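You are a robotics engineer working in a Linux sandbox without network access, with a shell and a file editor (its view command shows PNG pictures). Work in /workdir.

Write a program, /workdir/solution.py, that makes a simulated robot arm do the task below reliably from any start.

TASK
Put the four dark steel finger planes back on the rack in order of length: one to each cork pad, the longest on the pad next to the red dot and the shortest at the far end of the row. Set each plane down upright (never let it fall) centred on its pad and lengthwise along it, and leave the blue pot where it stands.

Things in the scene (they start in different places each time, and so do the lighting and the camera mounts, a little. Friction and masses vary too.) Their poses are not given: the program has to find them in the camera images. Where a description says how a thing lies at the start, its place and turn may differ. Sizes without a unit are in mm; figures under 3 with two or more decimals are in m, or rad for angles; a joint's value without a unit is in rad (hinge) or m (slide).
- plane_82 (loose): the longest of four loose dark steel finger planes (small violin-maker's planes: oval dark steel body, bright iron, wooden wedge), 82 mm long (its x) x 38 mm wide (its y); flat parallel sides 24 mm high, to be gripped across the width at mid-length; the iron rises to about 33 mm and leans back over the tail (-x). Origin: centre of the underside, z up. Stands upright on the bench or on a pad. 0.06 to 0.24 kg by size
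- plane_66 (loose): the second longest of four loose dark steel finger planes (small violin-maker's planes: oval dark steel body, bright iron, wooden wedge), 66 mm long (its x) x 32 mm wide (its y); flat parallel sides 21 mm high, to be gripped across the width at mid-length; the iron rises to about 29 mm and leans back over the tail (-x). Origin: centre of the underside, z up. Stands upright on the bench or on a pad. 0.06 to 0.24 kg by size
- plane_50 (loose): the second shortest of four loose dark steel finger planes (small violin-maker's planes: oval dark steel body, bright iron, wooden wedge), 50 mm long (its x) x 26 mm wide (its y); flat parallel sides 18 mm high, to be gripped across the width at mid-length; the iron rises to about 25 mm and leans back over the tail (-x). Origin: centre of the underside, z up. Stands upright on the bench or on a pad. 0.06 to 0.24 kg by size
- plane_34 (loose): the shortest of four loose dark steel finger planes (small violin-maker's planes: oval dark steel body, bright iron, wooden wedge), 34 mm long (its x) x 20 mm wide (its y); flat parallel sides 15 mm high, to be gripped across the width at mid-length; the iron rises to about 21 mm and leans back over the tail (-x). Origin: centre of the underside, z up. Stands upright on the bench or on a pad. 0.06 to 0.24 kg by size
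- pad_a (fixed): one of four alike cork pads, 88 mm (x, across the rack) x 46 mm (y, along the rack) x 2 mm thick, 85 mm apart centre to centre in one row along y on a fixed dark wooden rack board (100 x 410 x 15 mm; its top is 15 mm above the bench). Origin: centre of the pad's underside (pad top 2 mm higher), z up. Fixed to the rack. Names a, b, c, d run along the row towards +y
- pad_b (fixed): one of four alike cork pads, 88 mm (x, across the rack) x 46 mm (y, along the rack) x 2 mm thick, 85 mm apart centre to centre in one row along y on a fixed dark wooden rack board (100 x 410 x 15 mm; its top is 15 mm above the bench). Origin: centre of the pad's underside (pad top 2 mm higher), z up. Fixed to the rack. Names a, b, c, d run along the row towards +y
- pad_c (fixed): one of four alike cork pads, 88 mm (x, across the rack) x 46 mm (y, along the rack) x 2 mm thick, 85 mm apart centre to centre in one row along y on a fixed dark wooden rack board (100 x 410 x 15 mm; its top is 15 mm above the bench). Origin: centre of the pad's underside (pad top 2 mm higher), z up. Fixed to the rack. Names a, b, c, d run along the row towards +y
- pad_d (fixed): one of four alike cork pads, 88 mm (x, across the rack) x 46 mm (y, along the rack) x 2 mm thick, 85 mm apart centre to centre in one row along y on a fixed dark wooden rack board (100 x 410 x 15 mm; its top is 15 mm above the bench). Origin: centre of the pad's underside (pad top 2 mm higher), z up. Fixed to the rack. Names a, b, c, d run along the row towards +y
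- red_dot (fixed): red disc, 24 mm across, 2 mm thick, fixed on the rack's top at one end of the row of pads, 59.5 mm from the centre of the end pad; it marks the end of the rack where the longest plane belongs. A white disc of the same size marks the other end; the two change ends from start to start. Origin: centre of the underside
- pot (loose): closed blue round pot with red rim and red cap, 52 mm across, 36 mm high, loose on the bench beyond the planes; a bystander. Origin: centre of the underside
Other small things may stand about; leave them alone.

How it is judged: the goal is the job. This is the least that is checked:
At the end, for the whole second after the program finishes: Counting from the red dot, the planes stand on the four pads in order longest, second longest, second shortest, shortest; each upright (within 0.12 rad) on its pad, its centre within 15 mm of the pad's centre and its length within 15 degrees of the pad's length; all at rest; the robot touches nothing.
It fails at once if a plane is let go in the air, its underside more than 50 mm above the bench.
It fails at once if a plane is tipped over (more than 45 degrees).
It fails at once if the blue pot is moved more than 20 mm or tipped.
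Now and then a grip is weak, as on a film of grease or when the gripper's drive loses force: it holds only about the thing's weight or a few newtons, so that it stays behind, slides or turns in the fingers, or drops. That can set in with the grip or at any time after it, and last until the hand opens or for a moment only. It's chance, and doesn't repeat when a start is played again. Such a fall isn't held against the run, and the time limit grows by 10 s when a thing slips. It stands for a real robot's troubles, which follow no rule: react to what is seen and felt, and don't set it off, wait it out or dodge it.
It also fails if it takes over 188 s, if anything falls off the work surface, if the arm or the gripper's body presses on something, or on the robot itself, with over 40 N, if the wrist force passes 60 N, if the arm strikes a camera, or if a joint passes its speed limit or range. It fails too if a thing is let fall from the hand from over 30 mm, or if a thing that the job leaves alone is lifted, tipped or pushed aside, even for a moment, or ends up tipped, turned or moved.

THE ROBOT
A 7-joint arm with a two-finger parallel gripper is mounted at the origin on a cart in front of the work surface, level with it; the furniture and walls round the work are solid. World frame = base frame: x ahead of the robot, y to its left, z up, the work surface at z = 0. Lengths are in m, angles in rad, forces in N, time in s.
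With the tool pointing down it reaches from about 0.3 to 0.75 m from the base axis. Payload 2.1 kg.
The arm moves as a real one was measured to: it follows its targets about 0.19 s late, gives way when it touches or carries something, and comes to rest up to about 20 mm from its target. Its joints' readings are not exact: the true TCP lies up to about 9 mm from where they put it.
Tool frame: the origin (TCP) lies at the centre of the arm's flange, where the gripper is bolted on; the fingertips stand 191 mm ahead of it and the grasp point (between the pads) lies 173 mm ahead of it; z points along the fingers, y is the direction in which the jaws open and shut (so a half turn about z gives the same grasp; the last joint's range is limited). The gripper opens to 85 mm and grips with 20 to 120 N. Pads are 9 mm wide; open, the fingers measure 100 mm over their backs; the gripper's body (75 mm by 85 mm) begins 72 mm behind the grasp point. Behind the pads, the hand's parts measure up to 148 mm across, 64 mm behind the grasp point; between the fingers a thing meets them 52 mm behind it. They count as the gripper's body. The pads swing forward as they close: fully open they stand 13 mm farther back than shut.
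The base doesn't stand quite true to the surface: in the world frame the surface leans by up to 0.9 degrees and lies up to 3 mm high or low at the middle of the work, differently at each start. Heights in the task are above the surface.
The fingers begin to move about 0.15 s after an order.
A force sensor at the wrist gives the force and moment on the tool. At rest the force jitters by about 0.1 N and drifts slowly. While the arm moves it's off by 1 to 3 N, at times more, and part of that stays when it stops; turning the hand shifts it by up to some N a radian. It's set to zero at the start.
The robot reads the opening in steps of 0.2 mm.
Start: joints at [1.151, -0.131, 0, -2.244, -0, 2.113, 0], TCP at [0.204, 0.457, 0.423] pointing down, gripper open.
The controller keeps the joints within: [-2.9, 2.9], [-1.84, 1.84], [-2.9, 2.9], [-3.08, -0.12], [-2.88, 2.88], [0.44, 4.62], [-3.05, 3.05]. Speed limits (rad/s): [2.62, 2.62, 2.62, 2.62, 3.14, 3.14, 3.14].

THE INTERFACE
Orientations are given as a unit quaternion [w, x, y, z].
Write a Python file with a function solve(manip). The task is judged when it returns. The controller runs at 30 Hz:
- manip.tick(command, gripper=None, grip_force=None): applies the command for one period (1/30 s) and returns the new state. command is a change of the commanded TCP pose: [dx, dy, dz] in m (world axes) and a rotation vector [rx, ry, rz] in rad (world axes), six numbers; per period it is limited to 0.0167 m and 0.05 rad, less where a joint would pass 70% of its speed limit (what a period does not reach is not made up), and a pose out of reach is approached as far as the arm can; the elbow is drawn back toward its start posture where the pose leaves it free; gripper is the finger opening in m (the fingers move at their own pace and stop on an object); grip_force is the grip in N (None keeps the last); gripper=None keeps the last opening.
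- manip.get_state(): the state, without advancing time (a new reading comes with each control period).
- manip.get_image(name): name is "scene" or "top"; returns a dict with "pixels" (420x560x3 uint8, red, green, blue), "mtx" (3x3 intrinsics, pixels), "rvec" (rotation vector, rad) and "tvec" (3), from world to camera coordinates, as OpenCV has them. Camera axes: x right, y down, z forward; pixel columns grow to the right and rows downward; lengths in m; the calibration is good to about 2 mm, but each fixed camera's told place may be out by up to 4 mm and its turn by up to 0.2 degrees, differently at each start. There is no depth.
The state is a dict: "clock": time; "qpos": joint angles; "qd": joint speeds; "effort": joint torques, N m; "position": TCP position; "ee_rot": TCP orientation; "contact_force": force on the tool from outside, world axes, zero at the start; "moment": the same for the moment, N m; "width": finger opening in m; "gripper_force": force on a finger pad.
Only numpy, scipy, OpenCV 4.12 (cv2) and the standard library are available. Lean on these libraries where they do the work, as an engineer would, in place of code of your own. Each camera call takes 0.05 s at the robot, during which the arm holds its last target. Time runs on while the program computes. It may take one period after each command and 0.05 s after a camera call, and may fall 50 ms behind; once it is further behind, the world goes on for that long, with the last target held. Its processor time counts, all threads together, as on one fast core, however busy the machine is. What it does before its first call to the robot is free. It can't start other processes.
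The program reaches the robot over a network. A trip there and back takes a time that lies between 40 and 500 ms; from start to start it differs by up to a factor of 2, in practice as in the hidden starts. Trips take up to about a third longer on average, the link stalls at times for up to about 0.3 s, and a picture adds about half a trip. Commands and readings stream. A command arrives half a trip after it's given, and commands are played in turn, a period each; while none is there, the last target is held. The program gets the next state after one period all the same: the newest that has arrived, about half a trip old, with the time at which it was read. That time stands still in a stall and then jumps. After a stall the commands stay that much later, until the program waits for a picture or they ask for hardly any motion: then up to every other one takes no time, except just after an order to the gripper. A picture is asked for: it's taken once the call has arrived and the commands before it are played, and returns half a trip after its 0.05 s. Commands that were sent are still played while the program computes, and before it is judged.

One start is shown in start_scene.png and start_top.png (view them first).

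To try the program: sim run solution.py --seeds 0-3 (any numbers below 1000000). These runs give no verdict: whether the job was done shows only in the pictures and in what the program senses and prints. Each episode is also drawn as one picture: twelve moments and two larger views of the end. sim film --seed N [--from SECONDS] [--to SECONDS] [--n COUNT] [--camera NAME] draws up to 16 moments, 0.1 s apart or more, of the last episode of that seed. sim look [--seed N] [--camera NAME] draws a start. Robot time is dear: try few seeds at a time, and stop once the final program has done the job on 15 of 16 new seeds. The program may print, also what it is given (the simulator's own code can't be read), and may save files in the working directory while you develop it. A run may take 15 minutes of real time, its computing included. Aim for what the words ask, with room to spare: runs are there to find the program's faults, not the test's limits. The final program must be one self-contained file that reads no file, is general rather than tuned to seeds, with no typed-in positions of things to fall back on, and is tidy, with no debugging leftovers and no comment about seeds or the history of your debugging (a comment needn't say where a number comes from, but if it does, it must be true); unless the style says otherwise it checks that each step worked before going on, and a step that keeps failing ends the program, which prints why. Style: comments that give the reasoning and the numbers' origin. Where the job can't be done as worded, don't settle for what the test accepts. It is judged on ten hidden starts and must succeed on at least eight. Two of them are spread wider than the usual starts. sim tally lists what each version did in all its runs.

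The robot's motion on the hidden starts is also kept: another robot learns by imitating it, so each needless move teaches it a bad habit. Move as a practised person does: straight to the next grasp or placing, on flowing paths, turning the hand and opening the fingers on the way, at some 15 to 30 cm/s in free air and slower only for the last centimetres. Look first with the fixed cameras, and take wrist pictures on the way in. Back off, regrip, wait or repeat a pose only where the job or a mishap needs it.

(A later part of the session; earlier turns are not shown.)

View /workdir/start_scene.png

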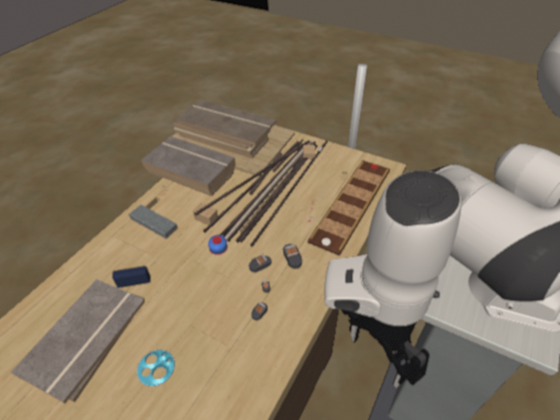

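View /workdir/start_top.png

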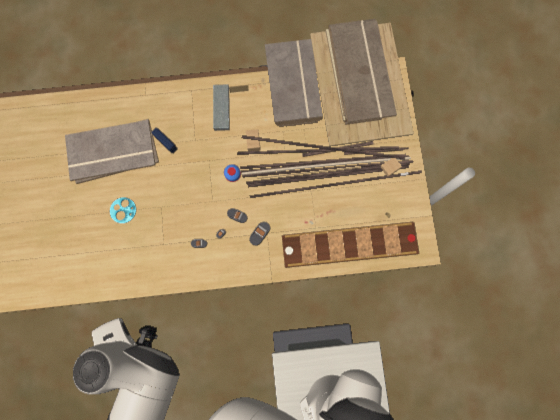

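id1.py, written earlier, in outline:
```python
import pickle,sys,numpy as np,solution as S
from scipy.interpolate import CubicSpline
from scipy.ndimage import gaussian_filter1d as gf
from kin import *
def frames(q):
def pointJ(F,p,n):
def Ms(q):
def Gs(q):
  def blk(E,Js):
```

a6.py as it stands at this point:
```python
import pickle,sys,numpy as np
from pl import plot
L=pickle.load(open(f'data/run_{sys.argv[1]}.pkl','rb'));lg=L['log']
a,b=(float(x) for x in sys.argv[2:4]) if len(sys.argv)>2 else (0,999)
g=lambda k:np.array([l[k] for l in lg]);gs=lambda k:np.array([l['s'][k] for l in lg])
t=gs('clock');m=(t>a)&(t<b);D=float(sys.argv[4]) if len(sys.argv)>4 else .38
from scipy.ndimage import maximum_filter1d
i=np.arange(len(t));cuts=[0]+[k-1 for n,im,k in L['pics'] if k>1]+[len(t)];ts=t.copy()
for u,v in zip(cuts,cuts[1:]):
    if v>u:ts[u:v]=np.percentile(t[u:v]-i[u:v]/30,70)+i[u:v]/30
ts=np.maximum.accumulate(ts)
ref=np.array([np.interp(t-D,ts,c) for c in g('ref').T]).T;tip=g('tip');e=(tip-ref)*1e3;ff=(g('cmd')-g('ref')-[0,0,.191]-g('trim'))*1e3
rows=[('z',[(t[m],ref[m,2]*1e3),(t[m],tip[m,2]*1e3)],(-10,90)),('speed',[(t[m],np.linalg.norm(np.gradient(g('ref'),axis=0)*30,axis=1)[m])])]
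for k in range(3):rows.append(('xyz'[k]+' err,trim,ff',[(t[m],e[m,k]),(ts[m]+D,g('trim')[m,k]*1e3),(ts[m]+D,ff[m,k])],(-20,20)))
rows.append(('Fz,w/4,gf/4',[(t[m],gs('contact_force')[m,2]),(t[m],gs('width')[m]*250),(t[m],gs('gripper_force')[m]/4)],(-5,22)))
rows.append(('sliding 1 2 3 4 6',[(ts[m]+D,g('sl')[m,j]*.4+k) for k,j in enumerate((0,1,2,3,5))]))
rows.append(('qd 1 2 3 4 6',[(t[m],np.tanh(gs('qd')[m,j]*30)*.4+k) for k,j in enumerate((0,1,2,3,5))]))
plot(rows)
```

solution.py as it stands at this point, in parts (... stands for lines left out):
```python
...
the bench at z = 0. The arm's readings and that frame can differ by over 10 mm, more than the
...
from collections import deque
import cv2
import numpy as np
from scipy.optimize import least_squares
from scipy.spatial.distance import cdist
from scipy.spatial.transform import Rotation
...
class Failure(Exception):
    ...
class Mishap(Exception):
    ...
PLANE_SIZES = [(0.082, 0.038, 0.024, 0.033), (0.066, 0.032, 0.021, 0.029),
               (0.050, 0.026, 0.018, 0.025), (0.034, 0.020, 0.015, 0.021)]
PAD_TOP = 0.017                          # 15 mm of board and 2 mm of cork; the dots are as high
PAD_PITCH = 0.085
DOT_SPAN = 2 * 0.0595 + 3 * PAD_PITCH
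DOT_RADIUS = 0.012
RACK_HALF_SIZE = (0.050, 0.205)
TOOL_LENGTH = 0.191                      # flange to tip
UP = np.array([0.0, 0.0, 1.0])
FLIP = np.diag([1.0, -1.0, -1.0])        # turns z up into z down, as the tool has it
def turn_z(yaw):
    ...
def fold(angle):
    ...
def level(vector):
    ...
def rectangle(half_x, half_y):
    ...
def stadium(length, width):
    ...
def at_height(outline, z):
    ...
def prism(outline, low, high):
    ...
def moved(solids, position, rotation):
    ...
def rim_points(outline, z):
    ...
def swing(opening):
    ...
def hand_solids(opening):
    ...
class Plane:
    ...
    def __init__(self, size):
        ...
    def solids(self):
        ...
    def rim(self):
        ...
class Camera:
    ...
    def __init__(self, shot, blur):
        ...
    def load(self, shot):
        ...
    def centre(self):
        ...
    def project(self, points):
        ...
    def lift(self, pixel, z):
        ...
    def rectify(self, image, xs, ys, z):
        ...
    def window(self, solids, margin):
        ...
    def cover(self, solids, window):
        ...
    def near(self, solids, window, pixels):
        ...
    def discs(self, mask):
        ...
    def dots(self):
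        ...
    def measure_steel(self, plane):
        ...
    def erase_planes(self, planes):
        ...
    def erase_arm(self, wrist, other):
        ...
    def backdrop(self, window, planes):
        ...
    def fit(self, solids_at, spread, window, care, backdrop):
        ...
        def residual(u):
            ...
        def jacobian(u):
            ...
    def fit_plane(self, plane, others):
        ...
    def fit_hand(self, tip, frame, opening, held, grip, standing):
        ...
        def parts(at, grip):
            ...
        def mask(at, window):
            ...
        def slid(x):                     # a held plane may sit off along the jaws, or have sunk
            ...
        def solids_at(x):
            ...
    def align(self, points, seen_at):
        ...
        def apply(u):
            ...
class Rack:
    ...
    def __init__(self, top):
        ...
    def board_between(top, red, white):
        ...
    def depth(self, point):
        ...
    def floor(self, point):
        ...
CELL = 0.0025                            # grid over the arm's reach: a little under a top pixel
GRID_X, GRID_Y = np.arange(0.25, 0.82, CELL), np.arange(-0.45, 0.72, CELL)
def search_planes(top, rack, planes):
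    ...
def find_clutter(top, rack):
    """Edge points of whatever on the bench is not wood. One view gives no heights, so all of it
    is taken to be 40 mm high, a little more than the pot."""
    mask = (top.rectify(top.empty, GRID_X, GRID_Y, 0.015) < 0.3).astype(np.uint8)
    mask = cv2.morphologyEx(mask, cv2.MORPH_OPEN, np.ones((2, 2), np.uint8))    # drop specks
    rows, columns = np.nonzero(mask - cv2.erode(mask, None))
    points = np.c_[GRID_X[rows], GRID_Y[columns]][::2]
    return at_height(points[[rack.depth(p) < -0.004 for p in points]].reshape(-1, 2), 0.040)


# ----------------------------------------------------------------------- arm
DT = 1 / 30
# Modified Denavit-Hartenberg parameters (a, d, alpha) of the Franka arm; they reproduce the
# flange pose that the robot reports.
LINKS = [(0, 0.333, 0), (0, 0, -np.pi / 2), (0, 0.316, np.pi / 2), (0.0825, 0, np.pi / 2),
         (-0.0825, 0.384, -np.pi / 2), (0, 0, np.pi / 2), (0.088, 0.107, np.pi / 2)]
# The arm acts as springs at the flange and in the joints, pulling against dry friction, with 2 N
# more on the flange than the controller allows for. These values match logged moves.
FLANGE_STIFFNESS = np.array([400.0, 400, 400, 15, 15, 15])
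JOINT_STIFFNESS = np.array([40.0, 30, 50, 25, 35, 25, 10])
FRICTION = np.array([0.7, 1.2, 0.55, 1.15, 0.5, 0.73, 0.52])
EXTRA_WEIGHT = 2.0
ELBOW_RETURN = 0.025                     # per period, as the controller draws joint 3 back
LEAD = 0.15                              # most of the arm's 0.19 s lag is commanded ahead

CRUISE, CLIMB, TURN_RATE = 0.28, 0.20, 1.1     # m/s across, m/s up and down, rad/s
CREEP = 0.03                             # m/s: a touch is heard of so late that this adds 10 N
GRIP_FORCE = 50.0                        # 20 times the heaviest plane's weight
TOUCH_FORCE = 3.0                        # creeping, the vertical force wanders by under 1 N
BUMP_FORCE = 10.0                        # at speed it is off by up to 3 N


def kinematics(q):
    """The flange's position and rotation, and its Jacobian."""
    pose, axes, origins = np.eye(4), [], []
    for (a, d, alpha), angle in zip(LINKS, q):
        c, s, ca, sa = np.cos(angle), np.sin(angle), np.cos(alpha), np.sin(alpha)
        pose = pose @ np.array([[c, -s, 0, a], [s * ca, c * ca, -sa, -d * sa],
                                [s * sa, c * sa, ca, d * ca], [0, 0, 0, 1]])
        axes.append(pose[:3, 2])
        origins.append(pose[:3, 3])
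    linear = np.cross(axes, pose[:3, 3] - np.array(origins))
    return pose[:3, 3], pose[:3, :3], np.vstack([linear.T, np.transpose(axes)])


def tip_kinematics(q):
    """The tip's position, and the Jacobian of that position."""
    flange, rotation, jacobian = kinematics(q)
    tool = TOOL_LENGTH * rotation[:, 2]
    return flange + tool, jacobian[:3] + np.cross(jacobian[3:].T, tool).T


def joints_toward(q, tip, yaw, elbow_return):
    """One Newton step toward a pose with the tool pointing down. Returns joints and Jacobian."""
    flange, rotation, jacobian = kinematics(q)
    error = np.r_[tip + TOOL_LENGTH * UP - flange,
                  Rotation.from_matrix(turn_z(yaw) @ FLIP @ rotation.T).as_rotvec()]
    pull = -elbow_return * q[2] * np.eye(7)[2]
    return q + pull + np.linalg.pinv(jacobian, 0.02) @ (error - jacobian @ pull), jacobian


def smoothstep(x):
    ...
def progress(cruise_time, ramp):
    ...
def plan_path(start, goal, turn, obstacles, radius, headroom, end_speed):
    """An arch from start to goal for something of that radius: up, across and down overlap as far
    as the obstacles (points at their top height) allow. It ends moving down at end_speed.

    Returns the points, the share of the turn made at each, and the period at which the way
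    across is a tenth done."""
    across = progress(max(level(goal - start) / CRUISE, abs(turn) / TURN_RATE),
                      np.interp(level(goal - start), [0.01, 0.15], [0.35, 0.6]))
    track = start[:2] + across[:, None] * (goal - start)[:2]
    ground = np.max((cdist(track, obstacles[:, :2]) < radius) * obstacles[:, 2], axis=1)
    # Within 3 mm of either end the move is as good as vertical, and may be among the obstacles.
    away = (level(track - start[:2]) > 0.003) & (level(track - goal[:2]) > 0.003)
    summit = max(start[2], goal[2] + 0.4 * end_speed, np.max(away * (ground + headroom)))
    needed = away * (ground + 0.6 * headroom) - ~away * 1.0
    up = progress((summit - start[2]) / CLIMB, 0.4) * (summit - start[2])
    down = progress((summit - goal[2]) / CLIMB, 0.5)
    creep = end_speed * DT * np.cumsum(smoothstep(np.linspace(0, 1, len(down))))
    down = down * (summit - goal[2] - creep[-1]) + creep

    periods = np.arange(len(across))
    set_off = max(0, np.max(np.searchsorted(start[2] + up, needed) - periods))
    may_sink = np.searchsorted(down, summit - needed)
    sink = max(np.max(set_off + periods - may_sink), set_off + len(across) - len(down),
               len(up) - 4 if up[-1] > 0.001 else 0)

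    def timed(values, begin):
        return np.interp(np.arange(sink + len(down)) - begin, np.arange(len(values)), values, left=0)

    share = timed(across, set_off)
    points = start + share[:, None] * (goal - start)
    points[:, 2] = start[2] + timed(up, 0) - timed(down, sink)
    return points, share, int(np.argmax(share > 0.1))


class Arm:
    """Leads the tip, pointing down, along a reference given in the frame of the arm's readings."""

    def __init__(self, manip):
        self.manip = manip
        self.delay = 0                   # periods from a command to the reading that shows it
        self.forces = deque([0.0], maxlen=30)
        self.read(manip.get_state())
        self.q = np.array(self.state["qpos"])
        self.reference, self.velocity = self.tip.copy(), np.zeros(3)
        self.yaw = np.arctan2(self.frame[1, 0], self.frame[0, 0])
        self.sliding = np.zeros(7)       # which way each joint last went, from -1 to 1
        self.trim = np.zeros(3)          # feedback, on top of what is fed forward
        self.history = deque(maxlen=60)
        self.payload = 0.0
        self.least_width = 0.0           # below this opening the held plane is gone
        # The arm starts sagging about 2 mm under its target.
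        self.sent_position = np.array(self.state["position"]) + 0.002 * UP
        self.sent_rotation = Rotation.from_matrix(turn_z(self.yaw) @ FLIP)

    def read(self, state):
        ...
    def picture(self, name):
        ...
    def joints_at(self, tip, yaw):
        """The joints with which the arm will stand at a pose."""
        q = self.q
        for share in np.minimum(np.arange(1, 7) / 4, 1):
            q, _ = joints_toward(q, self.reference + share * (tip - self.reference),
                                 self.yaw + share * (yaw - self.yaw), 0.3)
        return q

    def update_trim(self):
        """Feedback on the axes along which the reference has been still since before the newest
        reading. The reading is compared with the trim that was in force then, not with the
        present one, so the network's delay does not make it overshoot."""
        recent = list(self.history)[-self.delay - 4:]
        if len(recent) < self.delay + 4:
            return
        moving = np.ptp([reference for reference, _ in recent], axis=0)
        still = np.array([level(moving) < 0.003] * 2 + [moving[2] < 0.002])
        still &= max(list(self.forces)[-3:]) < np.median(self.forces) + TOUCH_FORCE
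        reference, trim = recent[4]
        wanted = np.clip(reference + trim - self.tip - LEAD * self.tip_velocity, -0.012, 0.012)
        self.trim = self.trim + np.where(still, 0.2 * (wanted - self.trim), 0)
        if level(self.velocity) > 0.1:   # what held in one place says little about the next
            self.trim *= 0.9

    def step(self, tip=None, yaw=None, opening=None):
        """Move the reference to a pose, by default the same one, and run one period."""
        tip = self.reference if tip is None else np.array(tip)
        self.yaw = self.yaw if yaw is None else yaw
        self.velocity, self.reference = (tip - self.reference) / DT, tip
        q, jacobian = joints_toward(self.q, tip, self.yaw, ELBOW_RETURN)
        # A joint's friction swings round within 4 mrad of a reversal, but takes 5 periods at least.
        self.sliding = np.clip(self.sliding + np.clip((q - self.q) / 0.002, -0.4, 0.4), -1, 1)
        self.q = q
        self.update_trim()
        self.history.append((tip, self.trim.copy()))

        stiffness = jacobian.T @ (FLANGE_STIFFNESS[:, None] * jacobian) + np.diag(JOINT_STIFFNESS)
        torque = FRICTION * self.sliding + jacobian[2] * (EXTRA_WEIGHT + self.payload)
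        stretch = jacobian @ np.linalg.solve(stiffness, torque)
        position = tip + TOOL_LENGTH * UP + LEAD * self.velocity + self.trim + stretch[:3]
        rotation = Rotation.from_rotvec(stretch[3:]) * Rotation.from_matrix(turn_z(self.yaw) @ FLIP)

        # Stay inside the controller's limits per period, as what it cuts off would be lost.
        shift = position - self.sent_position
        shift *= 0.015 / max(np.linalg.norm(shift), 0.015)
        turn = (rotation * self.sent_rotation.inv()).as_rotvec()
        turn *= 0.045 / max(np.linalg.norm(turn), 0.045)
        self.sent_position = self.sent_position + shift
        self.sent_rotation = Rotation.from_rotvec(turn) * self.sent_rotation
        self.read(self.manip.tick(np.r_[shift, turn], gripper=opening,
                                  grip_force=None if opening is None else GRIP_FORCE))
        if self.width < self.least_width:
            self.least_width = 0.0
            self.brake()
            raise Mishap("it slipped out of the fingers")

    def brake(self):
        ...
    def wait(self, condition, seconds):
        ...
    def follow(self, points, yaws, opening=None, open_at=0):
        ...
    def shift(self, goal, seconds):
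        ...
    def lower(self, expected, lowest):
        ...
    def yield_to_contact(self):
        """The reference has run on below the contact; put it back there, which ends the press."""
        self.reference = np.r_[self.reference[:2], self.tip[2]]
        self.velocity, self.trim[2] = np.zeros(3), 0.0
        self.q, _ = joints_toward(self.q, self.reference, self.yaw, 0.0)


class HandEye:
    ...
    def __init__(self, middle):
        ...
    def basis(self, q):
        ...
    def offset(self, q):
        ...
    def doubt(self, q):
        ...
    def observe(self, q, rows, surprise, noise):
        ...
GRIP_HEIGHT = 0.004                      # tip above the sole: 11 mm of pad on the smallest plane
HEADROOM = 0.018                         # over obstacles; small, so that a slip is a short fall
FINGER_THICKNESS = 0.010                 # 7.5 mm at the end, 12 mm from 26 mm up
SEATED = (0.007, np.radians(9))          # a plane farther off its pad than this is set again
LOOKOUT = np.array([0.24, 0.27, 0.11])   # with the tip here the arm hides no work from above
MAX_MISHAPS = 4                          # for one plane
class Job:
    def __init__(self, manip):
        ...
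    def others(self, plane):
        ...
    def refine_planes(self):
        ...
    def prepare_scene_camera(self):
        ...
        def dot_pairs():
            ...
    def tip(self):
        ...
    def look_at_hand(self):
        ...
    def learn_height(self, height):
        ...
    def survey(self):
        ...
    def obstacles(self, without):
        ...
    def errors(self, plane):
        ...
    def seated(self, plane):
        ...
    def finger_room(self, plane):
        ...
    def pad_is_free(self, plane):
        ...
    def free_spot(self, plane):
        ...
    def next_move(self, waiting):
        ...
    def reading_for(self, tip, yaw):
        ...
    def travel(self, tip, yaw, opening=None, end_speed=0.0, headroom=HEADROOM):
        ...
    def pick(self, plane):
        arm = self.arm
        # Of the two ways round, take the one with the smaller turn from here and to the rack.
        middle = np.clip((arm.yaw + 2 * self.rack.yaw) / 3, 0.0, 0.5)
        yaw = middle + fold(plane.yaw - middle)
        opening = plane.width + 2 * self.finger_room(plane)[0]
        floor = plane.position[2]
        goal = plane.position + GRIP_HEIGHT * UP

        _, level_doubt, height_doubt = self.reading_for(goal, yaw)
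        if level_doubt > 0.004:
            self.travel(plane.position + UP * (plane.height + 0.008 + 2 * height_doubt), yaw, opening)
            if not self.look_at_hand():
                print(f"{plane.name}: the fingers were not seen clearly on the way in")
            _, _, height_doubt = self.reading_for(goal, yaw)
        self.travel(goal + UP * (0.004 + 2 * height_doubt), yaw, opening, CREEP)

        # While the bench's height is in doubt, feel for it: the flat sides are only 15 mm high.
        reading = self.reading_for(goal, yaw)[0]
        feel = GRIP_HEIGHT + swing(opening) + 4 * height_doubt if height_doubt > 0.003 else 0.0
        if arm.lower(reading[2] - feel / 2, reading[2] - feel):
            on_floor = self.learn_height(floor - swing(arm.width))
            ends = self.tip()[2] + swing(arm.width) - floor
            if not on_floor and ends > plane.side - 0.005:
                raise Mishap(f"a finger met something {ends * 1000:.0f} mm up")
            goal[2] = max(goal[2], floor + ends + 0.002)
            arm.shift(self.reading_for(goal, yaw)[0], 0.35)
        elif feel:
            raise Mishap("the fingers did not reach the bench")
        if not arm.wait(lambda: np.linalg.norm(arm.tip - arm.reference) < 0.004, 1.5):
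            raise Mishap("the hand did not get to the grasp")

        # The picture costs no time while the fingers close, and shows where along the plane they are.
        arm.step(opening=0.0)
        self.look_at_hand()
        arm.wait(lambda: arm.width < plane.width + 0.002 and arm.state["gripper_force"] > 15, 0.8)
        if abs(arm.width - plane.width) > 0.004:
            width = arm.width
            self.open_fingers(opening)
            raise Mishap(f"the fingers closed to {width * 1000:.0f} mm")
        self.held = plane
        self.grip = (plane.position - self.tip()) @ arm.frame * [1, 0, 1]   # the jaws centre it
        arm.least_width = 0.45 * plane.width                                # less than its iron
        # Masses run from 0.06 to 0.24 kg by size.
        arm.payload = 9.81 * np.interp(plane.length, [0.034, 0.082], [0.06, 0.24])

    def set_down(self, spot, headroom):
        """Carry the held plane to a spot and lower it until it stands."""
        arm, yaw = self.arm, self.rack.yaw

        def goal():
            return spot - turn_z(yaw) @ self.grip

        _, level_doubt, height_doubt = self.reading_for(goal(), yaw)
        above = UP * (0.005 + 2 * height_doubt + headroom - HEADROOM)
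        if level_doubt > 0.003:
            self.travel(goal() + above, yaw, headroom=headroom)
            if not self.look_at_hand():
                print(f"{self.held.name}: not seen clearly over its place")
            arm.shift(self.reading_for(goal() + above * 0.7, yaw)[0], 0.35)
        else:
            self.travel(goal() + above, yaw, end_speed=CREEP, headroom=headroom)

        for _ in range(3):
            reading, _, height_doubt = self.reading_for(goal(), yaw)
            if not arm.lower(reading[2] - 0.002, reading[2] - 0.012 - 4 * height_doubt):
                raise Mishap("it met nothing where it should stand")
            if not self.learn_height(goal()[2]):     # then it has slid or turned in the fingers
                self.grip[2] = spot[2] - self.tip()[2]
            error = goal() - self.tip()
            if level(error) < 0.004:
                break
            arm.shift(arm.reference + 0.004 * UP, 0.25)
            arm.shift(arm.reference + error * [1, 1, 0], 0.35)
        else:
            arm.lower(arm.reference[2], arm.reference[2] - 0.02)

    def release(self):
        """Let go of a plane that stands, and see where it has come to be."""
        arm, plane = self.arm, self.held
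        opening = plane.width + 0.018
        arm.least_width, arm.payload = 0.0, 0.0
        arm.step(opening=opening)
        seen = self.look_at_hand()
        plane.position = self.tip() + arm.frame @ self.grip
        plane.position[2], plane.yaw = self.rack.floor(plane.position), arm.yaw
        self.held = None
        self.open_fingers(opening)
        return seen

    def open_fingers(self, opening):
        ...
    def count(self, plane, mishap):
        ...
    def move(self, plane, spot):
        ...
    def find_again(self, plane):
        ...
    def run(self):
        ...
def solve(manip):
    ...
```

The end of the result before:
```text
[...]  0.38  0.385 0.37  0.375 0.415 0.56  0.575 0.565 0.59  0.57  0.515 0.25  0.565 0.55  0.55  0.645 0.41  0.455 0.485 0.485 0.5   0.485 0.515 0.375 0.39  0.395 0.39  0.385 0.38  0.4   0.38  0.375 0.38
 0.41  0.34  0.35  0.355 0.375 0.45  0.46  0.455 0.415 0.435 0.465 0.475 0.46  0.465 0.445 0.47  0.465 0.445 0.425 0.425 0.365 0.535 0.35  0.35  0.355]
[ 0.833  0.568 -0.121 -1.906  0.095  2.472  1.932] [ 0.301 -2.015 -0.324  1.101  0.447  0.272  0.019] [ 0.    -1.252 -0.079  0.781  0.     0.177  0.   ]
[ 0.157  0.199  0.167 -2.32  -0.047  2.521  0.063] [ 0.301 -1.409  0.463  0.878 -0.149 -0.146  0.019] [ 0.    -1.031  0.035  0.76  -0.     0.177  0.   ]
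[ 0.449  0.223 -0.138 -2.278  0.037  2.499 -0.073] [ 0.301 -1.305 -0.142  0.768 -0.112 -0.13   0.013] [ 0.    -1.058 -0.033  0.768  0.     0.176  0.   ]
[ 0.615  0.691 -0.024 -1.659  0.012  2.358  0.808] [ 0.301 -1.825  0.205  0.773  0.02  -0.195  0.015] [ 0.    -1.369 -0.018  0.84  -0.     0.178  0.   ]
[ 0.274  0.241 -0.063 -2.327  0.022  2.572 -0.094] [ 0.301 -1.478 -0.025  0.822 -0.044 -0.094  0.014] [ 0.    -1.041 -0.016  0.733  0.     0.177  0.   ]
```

```bash
cd /workdir; python3 - <<'E'
s=open('solution.py').read()
a=s.index("# The arm acts as springs");b=s.index("CRUISE, CLIMB")
s=s[:a]+'''# The arm acts as springs and dampers, at the flange and in the joints, that pull its mass against
# dry friction and 2 N more weight than the controller allows for. The values match the torques
# and the lag in logged moves.
FLANGE_STIFFNESS = np.array([400.0, 400, 400, 15, 15, 15])
FLANGE_DAMPING = np.array([37.0, 37, 37, 2, 2, 2])
JOINT_STIFFNESS = np.diag([40.0, 30, 50, 25, 35, 25, 10])
JOINT_DAMPING = np.diag([4.0, 6, 5, 5, 3, 2, 1])
FLANGE_MASS, ELBOW_MASS, JOINT_INERTIA = 3.8, 6.7, 0.07
FRICTION = np.array([0.75, 1.1, 0.55, 0.9, 0.6, 0.65, 0.5])
EXTRA_WEIGHT = 2.3
ELBOW_RETURN = 0.025                     # per period, as the controller draws joint 3 back
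LAG = 0.1                                # s, damping over stiffness

'''+s[b:]
s=s.replace('''"""The flange's position and rotation, and its Jacobian."""''','''"""The flange's position, rotation and Jacobian, and the Jacobian of the elbow's position."""''')
s=s.replace("    return pose[:3, 3], pose[:3, :3], np.vstack([linear.T, np.transpose(axes)])","""    elbow = np.cross(axes, origins[3] - np.array(origins)).T * (np.arange(7) < 3)
    return pose[:3, 3], pose[:3, :3], np.vstack([linear.T, np.transpose(axes)]), elbow""")
s=s.replace("flange, rotation, jacobian = kinematics(q)","flange, rotation, jacobian, _ = kinematics(q)")
s=s.replace(" Returns joints and Jacobian.","").replace("(error - jacobian @ pull), jacobian","(error - jacobian @ pull)").replace("q, _ = joints_toward(q, self.reference + share * (tip - self.reference),\n                                 self.yaw","q = joints_toward(q, self.reference + share * (tip - self.reference),\n                              self.yaw")
s=s.replace("class Arm:",'''def stretch(q, speed, acceleration, sliding, payload):
    """How far the flange's target must be ahead (shift, rotation vector) for the arm to move so."""
    _, _, jacobian, elbow = kinematics(q)
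    stiffness = jacobian.T * FLANGE_STIFFNESS @ jacobian + JOINT_STIFFNESS
    damping = jacobian.T * FLANGE_DAMPING @ jacobian + JOINT_DAMPING
    inertia = (FLANGE_MASS * jacobian[:3].T @ jacobian[:3] + ELBOW_MASS * elbow.T @ elbow
               + JOINT_INERTIA * np.eye(7))
    torque = (inertia @ acceleration + damping @ speed + FRICTION * sliding
              + jacobian[2] * (EXTRA_WEIGHT + payload))
    return jacobian @ np.linalg.solve(stiffness, torque)


class Arm:''')
s=s.replace("        self.q = np.array(self.state[\"qpos\"])\n","        self.q, self.joint_speed = np.array(self.state[\"qpos\"]), np.zeros(7)\n")
a=s.index("        self.yaw = self.yaw if yaw is None");b=s.index("        # Stay inside the controller")
s=s[:a]+'''        yaw = self.yaw if yaw is None else yaw
        # The command is for the pose of a period ago, where speed and acceleration are now known.
        q = joints_toward(self.q, tip + MODE * self.trim, yaw, ELBOW_RETURN)
        speed = (q - self.q) / DT
        # A joint's friction swings round within 4 mrad of a reversal, and in 5 periods at least.
        self.sliding = np.clip(self.sliding + np.clip((q - self.q) / HY, -0.4, 0.4), -1, 1)
        ahead = stretch(self.q, (speed + self.joint_speed) / 2, (speed - self.joint_speed) / DT,
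                        self.sliding, self.payload)
        position = self.reference + self.trim + TOOL_LENGTH * UP + ahead[:3]
        rotation = Rotation.from_rotvec(ahead[3:]) * Rotation.from_matrix(turn_z(self.yaw) @ FLIP)
        self.history.append((self.reference, self.trim.copy()))
        self.velocity = (tip - self.reference) / DT
        self.reference, self.yaw, self.q, self.joint_speed = tip, yaw, q, speed
        self.update_trim()

'''+s[b:]
s=s.replace("LEAD *","LAG *").replace("0.2 * (wanted","GAIN * (wanted").replace("DT = 1 / 30","DT = 1 / 30\nMODE=0;HY=.002;GAIN=.2")
s=s.replace("        self.q, _ = joints_toward(self.q, self.reference, self.yaw, 0.0)","        self.q = joints_toward(self.q, self.reference + MODE * self.trim, self.yaw, 0.0)\n        self.joint_speed = np.zeros(7)")
open('solution.py','w').write(s)
E
cat > osim.py <<'E'
import numpy as np,solution as S,sys
from scipy.spatial.transform import Rotation as Ro
from collections import deque
from id1 import Ms
class Sim:
    def __init__(s,rng,delay=11):
        s.qc=np.array([1.151,-0.131,0,-2.244,0,2.113,0]);s.q=s.qc+[0,.0026,0,-.0009,0,-.0004,0];s.v=np.zeros(7);s.p,s.R,_,_=S.kinematics(s.qc);s.t=0;s.qf=s.qc.copy()
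        s.f=np.array([.9,1.25,.62,1.,.7,.71,.53])*rng.uniform(.85,1.15,7);s.W=rng.uniform(1.8,2.9);s.m=rng.uniform(.88,1.12);s.rng=rng;s.b=rng.normal(0,.12,7)*[1,1,1,1,1,.5,0]
        s.buf=deque([s.state()]*(delay-2));s.tips=[]
    def state(s):
        p,R,J,_=S.kinematics(s.q)
        return dict(clock=s.t,qpos=s.q.copy(),qd=s.v+s.rng.normal(0,.001,7),position=p,ee_rot=Ro.from_matrix(R).as_quat(scalar_first=True),contact_force=np.zeros(3),width=.05,gripper_force=0)
    def get_state(s):return s.buf[0]
    def tick(s,c,**k):
        s.p=s.p+c[:3];s.R=Ro.from_rotvec(c[3:]).as_matrix()@s.R
        for it in range(2):
            p,R,J,_=S.kinematics(s.qc);Jp=np.linalg.pinv(J)
            s.qc=s.qc+Jp@np.r_[s.p-p,Ro.from_matrix(s.R@R.T).as_rotvec()]-(it==0)*.025*(np.eye(7)-Jp@J)[:,2]*s.qc[2]
        _,_,J,_=S.kinematics(s.q);Kp=J.T*S.FLANGE_STIFFNESS@J+S.JOINT_STIFFNESS;Kd=J.T*S.FLANGE_DAMPING@J+S.JOINT_DAMPING
        M=(np.tensordot([5.73,1.0,4.86,-1.08],Ms(s.q),1)+np.diag([.08,.13,.05,.07,.05,.09,.03]))*s.m;h=1/240;A=M+h*Kd
        for n in range(8):
            s.qf+=(s.qc-s.qf)*h/.03
            r=M@s.v+h*(Kp@(s.qf-s.q)-J[2]*s.W+s.b);f=h*s.f*(1-.25*np.minimum(abs(s.v)/.3,1));v=s.v.copy()
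            for it in range(5):
                for j in range(7):
                    x=r[j]-A[j]@v+A[j,j]*v[j];v[j]=(x-min(max(x,-f[j]),f[j]))/A[j,j]
            s.v=v;s.q=s.q+h*v
        s.t+=1/30;s.buf.append(s.state());s.buf.popleft();s.tips.append(S.tip_kinematics(s.q)[0]);return s.buf[0]
def trial(seed):
    rng=np.random.default_rng(seed);m=Sim(rng);a=S.Arm(m);a.delay=12;out=[]
    for k in range(6):
        goal=np.array([rng.uniform(.4,.62),rng.uniform(.2,.5),.004]) if k%2==0 else np.array([rng.uniform(.42,.52),rng.uniform(-.25,.05),.021])
        yaw=rng.uniform(-1.2,1.6) if k%2==0 else rng.uniform(-.2,.2)
        obs=np.array([[*goal[:2],.029 if k%2==0 else .017],[*a.reference[:2],.029 if k%2 else .046]])
        pts,sh,_=S.plan_path(a.reference,goal+[0,0,.008],yaw-a.yaw,obs,.05,.018 if k%2==0 else .022,S.CREEP)
        n=len(m.tips);a.follow(pts,a.yaw+sh*(yaw-a.yaw));a.lower(goal[2],goal[2]);n1=len(m.tips)
        a.wait(lambda:np.linalg.norm(a.tip-a.reference)<.004,1.5);n2=len(m.tips)
        for i in range(15):a.step()
        T=np.array(m.tips[n:])-goal;gate=np.flatnonzero(T[:,2]>(.025 if k%2==0 else .003))[-1]
        out.append([np.hypot(*T[gate,:2])*1e3,np.hypot(*T[n2-n-1,:2])*1e3,np.hypot(*T[-1,:2])*1e3,T[-1,2]*1e3,T[gate:,2].min()*1e3,(n2-n-len(pts))/30])
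    return out
def job(a):
    for k,v in a[0].items():setattr(S,k,v)
    return trial(a[1])
if __name__=='__main__':
    from multiprocessing import Pool
    np.set_printoptions(precision=1,suppress=True,linewidth=200)
    for cfg in eval(sys.argv[1]):
        with Pool(4) as P:R=np.concatenate(P.map(job,[(cfg,s) for s in range(12)]))
        print(cfg,'gate,close,end,z,zmin,time: rms',np.sqrt((R**2).mean(0)),'max',abs(R).max(0),'mean z',R[:,3].mean().round(1))
E
OMP_NUM_THREADS=1 OPENBLAS_NUM_THREADS=1 python3 osim.py "[dict(GAIN=0),dict(GAIN=.2),dict(GAIN=.1),dict(MODE=1,GAIN=.2),dict(MODE=1,GAIN=.1),dict(GAIN=0,HY=.001),dict(GAIN=0,HY=.004)]"
```

```text
{'GAIN': 0} gate,close,end,z,zmin,time: rms [1.3 1.4 1.4 0.7 0.7 0.5] max [2.7 3.6 3.6 2.1 2.1 0.7] mean z -0.1
{'GAIN': 0.2} gate,close,end,z,zmin,time: rms [1.4 1.4 1.3 0.7 0.9 0.5] max [3.1 3.5 3.3 1.9 4.7 1.4] mean z -0.1
{'GAIN': 0.1} gate,close,end,z,zmin,time: rms [1.3 1.4 1.2 0.7 0.9 0.5] max [2.7 3.1 3.1 1.9 4.5 1.7] mean z -0.1
{'MODE': 1, 'GAIN': 0.2} gate,close,end,z,zmin,time: rms [1.3 1.2 1.  0.9 1.2 0.5] max [2.7 2.9 3.4 2.5 3.6 0.6] mean z -0.3
{'MODE': 1, 'GAIN': 0.1} gate,close,end,z,zmin,time: rms [1.3 1.3 1.  0.8 1.1 0.5] max [2.7 3.1 3.4 2.8 3.2 0.6] mean z -0.1
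{'GAIN': 0, 'HY': 0.001} gate,close,end,z,zmin,time: rms [1.3 1.5 1.5 0.7 0.7 0.5] max [2.7 3.6 3.6 1.5 1.7 0.7] mean z -0.1
{'GAIN': 0, 'HY': 0.004} gate,close,end,z,zmin,time: rms [1.4 1.5 1.5 0.7 0.7 0.5] max [2.9 3.6 3.6 2.2 2.2 0.7] mean z -0.1
```

```bash
cd /workdir; python3 - <<'E'
s=open('solution.py').read()
def rep(a,b):
    global s
    assert a in s,a
    s=s.replace(a,b)
rep("\nMODE=0;HY=.002;GAIN=.2","");rep("MODE * ","");rep("/ HY","/ 0.002")
a=s.index("    def update_trim");b=s.index("    def step(")
s=s[:a]+'''    def update_trim(self):
        """Feedback on the axes along which the reference has been still since before the newest
        reading. The reading is compared with the trim that was in force then, not with the
        present one, so the network's delay does not make it overshoot."""
        if level(self.velocity) > 0.1:   # what held in one place says little about the next
            self.trim = 0.9 * self.trim
        recent = list(self.history)[-self.delay - 3:]
        touching = self.forces[-1] > np.median(self.forces) + TOUCH_FORCE
        moving = np.ptp([reference for reference, _ in recent], axis=0)
        if len(recent) < self.delay + 3 or touching or level(moving) > 0.003:
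            return
        reference, trim = recent[3]
        error = reference - self.tip - LAG * self.tip_velocity
        # Under 1.5 mm, chasing the error would only set the joints hunting.
        active = np.array([level(error) > 0.0015] * 2 + [moving[2] < 0.001 and abs(error[2]) > 0.0015])
        wanted = np.clip(trim + error, -0.012, 0.012)
        self.trim = self.trim + 0.12 * active * (wanted - self.trim)

'''+s[b:]
rep("    down = progress((summit - goal[2]) / CLIMB, 0.5)\n","""    # From high up, the way down takes as long as the way across: one slanting sweep.
    slant = len(across) * DT - 0.5 if start[2] > goal[2] + 0.08 else 0.0
    down = progress(max((summit - goal[2]) / CLIMB, slant), 0.5)
""")
rep("""        middle = np.clip((arm.yaw + 2 * self.rack.yaw) / 3, 0.0, 0.5)""","""        # The bounds keep the last joint well inside its range.
        middle = np.clip((arm.yaw + self.rack.yaw) / 2, -0.1, 0.5)""")
rep("""        if not arm.wait(lambda: np.linalg.norm(arm.tip - arm.reference) < 0.004, 1.5):
            raise""","""        arm.wait(lambda: np.linalg.norm(arm.tip - arm.reference) < 0.0045, 1.0)
        if np.linalg.norm(arm.tip - arm.reference) > 0.008:
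            raise""")
rep("""        if abs(arm.width - plane.width) > 0.004:
""","""        if abs(arm.width + 0.002 - plane.width) > 0.004:    # a good grip reads 2 mm narrow
""")
a=s.index("        for _ in range(3):\n            reading, _, height_doubt");b=s.index("    def release")
s=s[:a]+'''        def land():
            reading, _, doubt = self.reading_for(goal(), yaw)
            if not arm.lower(reading[2] - 0.002, reading[2] - 0.012 - 4 * doubt):
                raise Mishap("it met nothing where it should stand")
            if not self.learn_height(goal()[2]):     # then it has slid or turned in the fingers
                self.grip[2] = spot[2] - self.tip()[2]
            return (goal() - self.tip()) * [1, 1, 0]

        # Only the touch tells how far along the camera's line of sight the hand is.
        if level(land()) > 0.005:
            arm.shift(arm.reference + 0.005 * UP, 0.3)
            arm.shift(np.r_[self.reading_for(goal(), yaw)[0][:2], arm.reference[2]], 0.35)
            land()

'''+s[b:]
open('solution.py','w').write(s)
E
sim run dev.py --seeds 1; python3 a6.py 397212 0 27
```

View /workdir/m.png

```text
seed 1: ran (38.0 s, 0.85 s of it while the program computed)
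  peaks (forces smoothed over 0.04 s; joint_speed as a share of its limit): {'wrist_N': 10.99, 'joint_speed': 0.47}
  printed:
      0.8 init cpu 1.82 delay 12 room [11. 14. 14. 14.]
      3.7   hand shift [-11.7   7.7] sd [0.3 0.3] misfit 0.026 cpu 0.048 v [-1.4 11.9  5.4]
      3.7     obs [-11.7   7.7] True off [-7.3  4.2 -5.2] doubt [4.2 4.1]
      5.8 lower True track [0.1 0.6 0. ] trim [-0.2  0.1  0. ] w 48.0 F 6.4  
      5.8     obs [-0.4] True off [-7.3  3.9 -5.5] doubt [3.6 1. ]
      7.3   hand shift [-1.6  1.9] sd [0.3 0.3] misfit 0.023 cpu 0.039 v [-0.2  0.   2. ]
      7.3     obs [-1.6  1.9] True off [-8.7  5.6 -5.5] doubt [1.6 1. ]
      7.5 pick None track [0.8 1.1 0.2] trim [-0.3 -0.1  2.7] w 16.9 F 0.2 [-2.8  0.  -4.1] plane_34
     10.7   hand shift [-2.6  2.3] sd [0.5 1.2] misfit 0.012 cpu 0.059 v [ 5.1 12.6 -1.1]
     10.7     obs [-2.6  2.3] True off [-6.1  7.  -4.4] doubt [2.8 2.4]
     11.8 lower True track [ 1.5 -0.9  0. ] trim [-0. -0.  0.] w 16.9 F 3.3  
     11.8     obs [-2.9] True off [-5.5  6.3 -6.9] doubt [2.6 0.9]
     12.4   hand shift [-1.1 -1.1] sd [0.5 1.1] misfit 0.012 cpu 0.054 v [-4.6  2.2 -5.9]
     12.4     obs [-1.1 -1.1] True off [-6.1  6.1 -6.9] doubt [2.  0.9]
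     12.5 release True track [ 3.6 -2.  -0.6] trim [-0.4  0.2  0. ] w 37.1 F 0.4 [-2.5  0.  -3.5] 
     15.6 lower False track [0.3 0.4 5.4] trim [ 0.1 -0.9  0. ] w 54.1 F -0.3  
     16.2   hand shift [ 1.7 -0.7] sd [0.4 0.5] misfit 0.046 cpu 0.043 v [ 0.5 -1.2 -0.3]
     16.2     obs [ 1.7 -0.7] True off [-8.   4.2 -4.7] doubt [1.2 1.4]
     16.4 pick None track [ 1.1  0.1 -1.1] trim [ 0.1 -0.9  0. ] w 24.6 F 16.8 [-1.6  0.  -3.3] plane_50
     19.3 lower True track [ 2.3 -0.8  0. ] trim [-1.   1.6  0. ] w 23.4 F 2.5  
     19.3     obs [1.6] True off [-6.3  5.9 -5.6] doubt [1.7 0.6]
     19.8   hand shift [-0.3 -0.4] sd [0.5 1. ] misfit 0.013 cpu 0.048 v [-4.8  4.3 -7.7]
     19.8     obs [-0.3 -0.4] True off [-6.4  5.9 -5.6] doubt [1.5 0.6]
     20.0 release True track [ 2.5  0.1 -1.3] trim [-1.3  1.6  0. ] w 43.9 F 0.0 [-2.7  0.  -1.4] 
     23.0 lower False track [-0.1  0.5  6.4] trim [ 0.1 -0.7  0. ] w 59.9 F 0.2  
     23.7   hand shift [ 2.  -1.6] sd [0.5 0.6] misfit 0.045 cpu 0.031 v [-0.5  0.5 -0. ]
     23.7     obs [ 2.  -1.6] True off [-7.7  4.6 -4.7] doubt [1.1 1. ]
     23.8 pick None track [ 0.9 -0.1 -1.3] trim [ 0.1 -0.7  0. ] w 30.7 F 18.8 [-0.9  0.  -2.7] plane_66
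     26.5 lower True track [ 1.2 -0.5  0. ] trim [0.  0.4 0. ] w 29.6 F 1.1  
     26.5     obs [0.1] True off [-6.6  5.2 -5.1] doubt [1.3 0.6]
     27.1   hand shift [-1.   1.6] sd [0.5 0.8] misfit 0.011 cpu 0.054 v [-4.2  2.7 -8.1]
     27.1     obs [-1.   1.6] True off [-6.8  5.4 -5.1] doubt [1.2 0.6]
     27.2 release True track [ 1.5  0.2 -1.4] trim [-0.4  0.5  0. ] w 50.0 F 0.2 [-0.9  0.   0.3] 
     30.0 lower False track [ 0.2 -2.   7.1] trim [-0.2  0.8  0. ] w 59.9 F -0.5  
     30.6   hand shift [ 0.  -0.5] sd [0.3 0.3] misfit 0.033 cpu 0.032 v [-2.5  5.1 -0.6]
     30.6     obs [ 0.  -0.5] True off [-7.5  5.2 -6.3] doubt [1. 1.]
     30.7 pick None track [ 1.2 -0.3 -0.6] trim [-0.3  1.4  0. ] w 35.6 F -0.8 [-0.6 -0.  -3.3] plane_82
     33.3 lower True track [-0.   1.3  0. ] trim [ 0.4 -0.2  0. ] w 35.6 F 0.7  
     33.3     obs [-2.2] True off [-7.   4.7 -5.4] doubt [1.  0.6]
     33.9   hand shift [-0.7  3. ] sd [0.5 0.7] misfit 0.009 cpu 0.064 v [-2.2 -4.3 -8.5]
     33.9     obs [-0.7  3. ] True off [-7.1  4.9 -5.5] doubt [1.  0.6]
     33.9 release True track [ 1.6  0.8 -0.8] trim [ 0.1 -0.4  0. ] w 50.3 F 0.0 [-0.5  0.  -1.1] 
     36.3 survey [array([ 2.1,  1.3, -1.3]), array([ 2.1,  0.6, -0.8]), array([ 1.9,  0.9, -0.1]), array([ 3.8, -1.1, -0.3])]
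    plane_82 is on its pad, off by 2.5 mm and 1.3 degrees
    plane_66 is on its pad, off by 2.2 mm and 0.8 degrees
    plane_50 is on its pad, off by 2.2 mm and 0.1 degrees
    plane_34 is on its pad, off by 3.9 mm and 0.3 degrees
    log 397212
seed 1 drawn, picture: /workdir/pics/film_17_1.png
1 run
```

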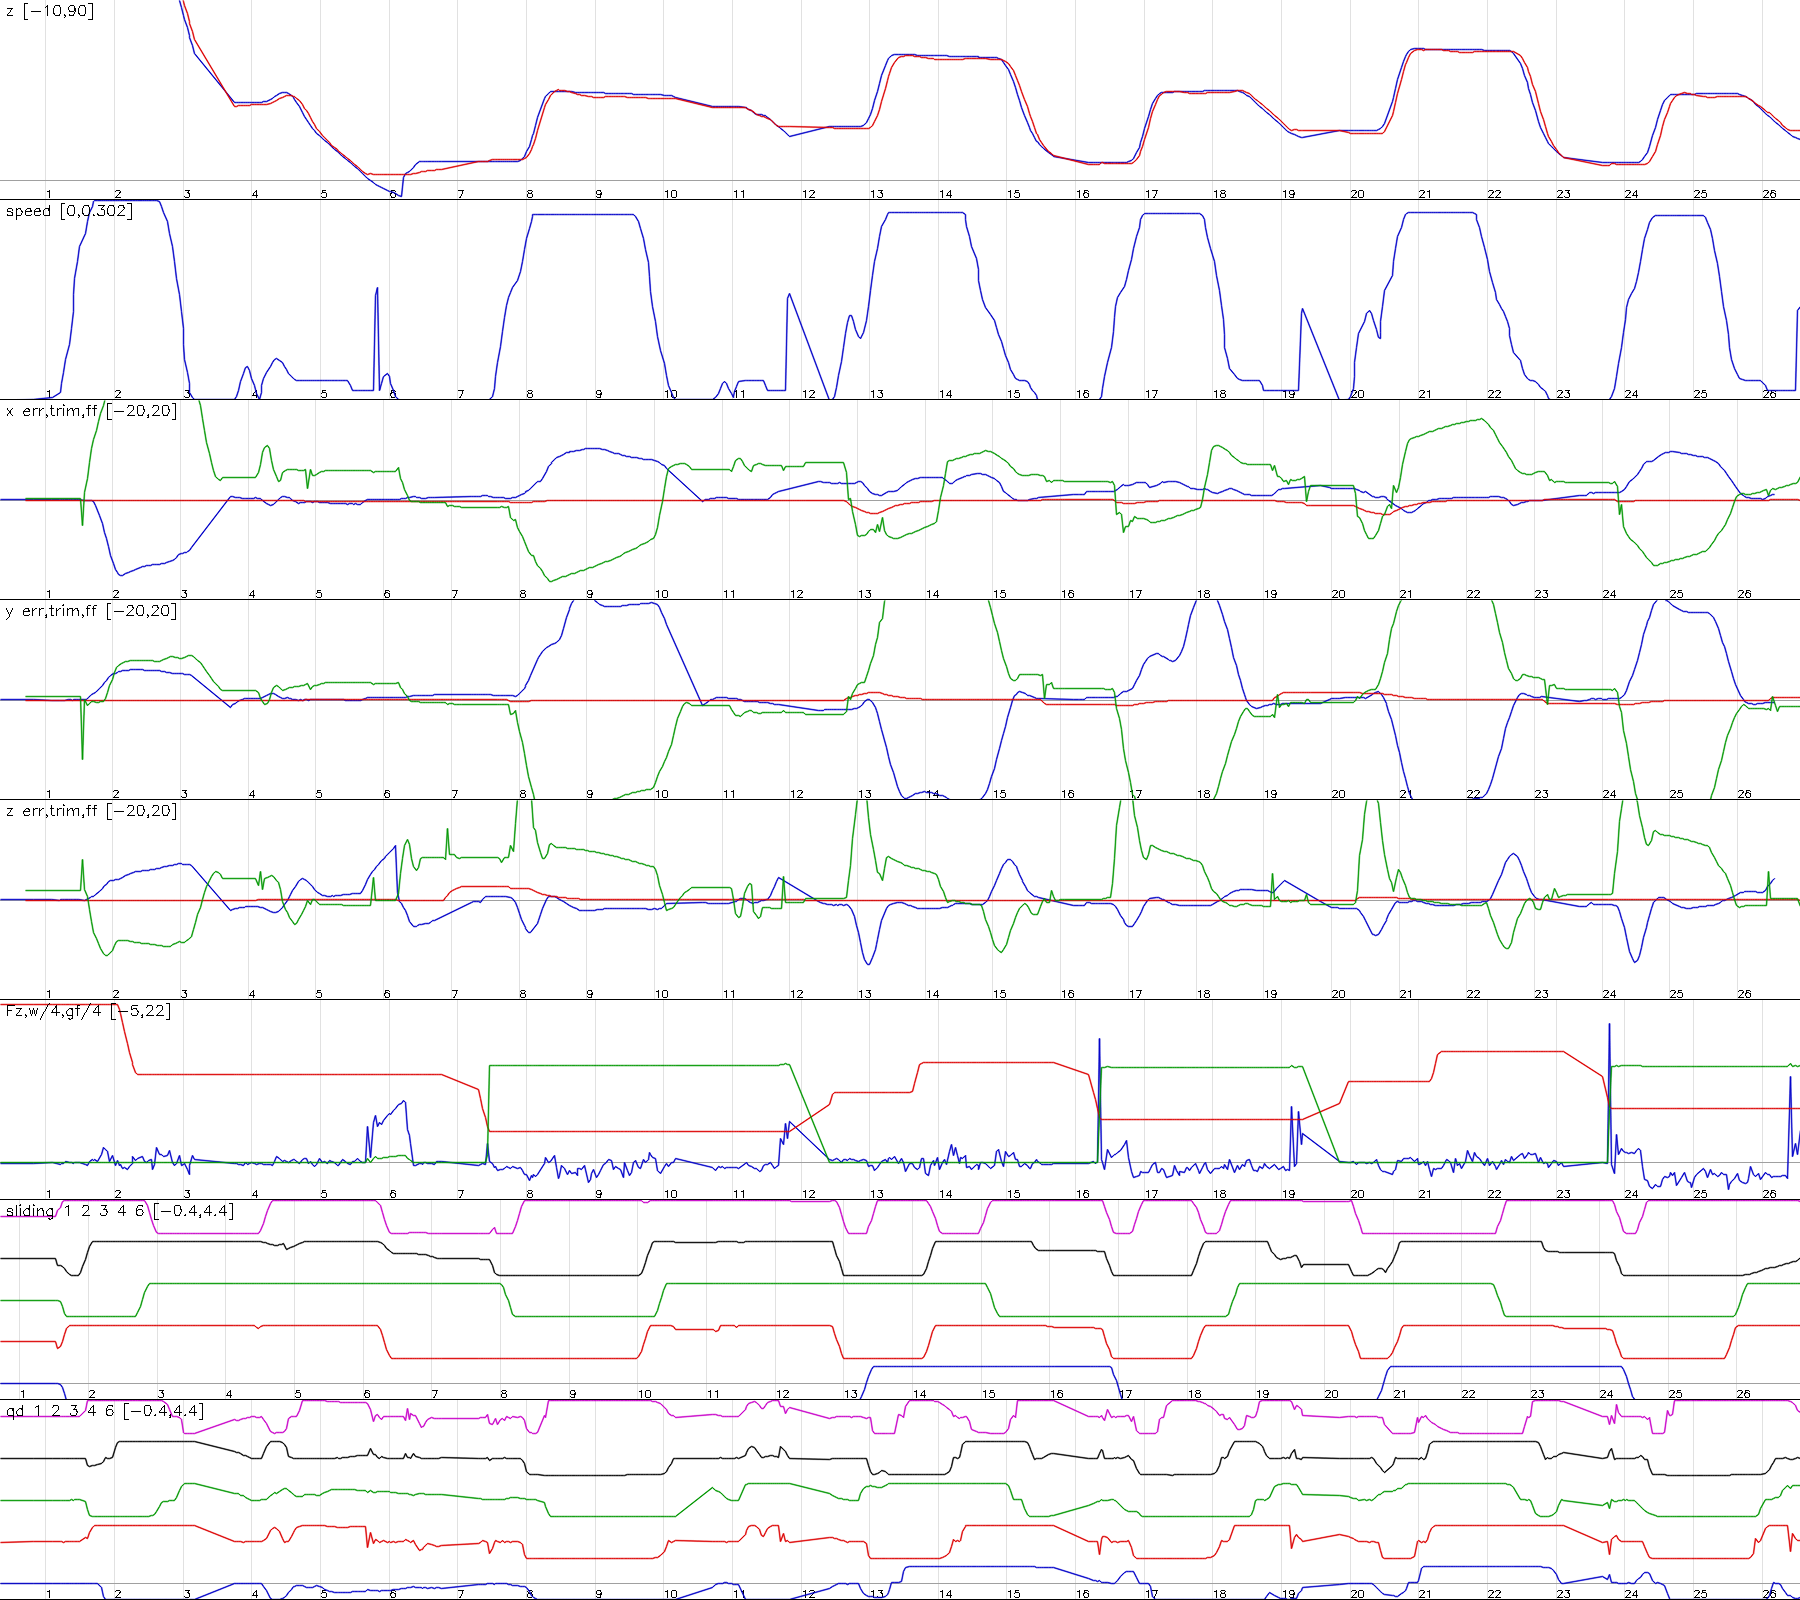

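View /workdir/pics/film_17_1.png

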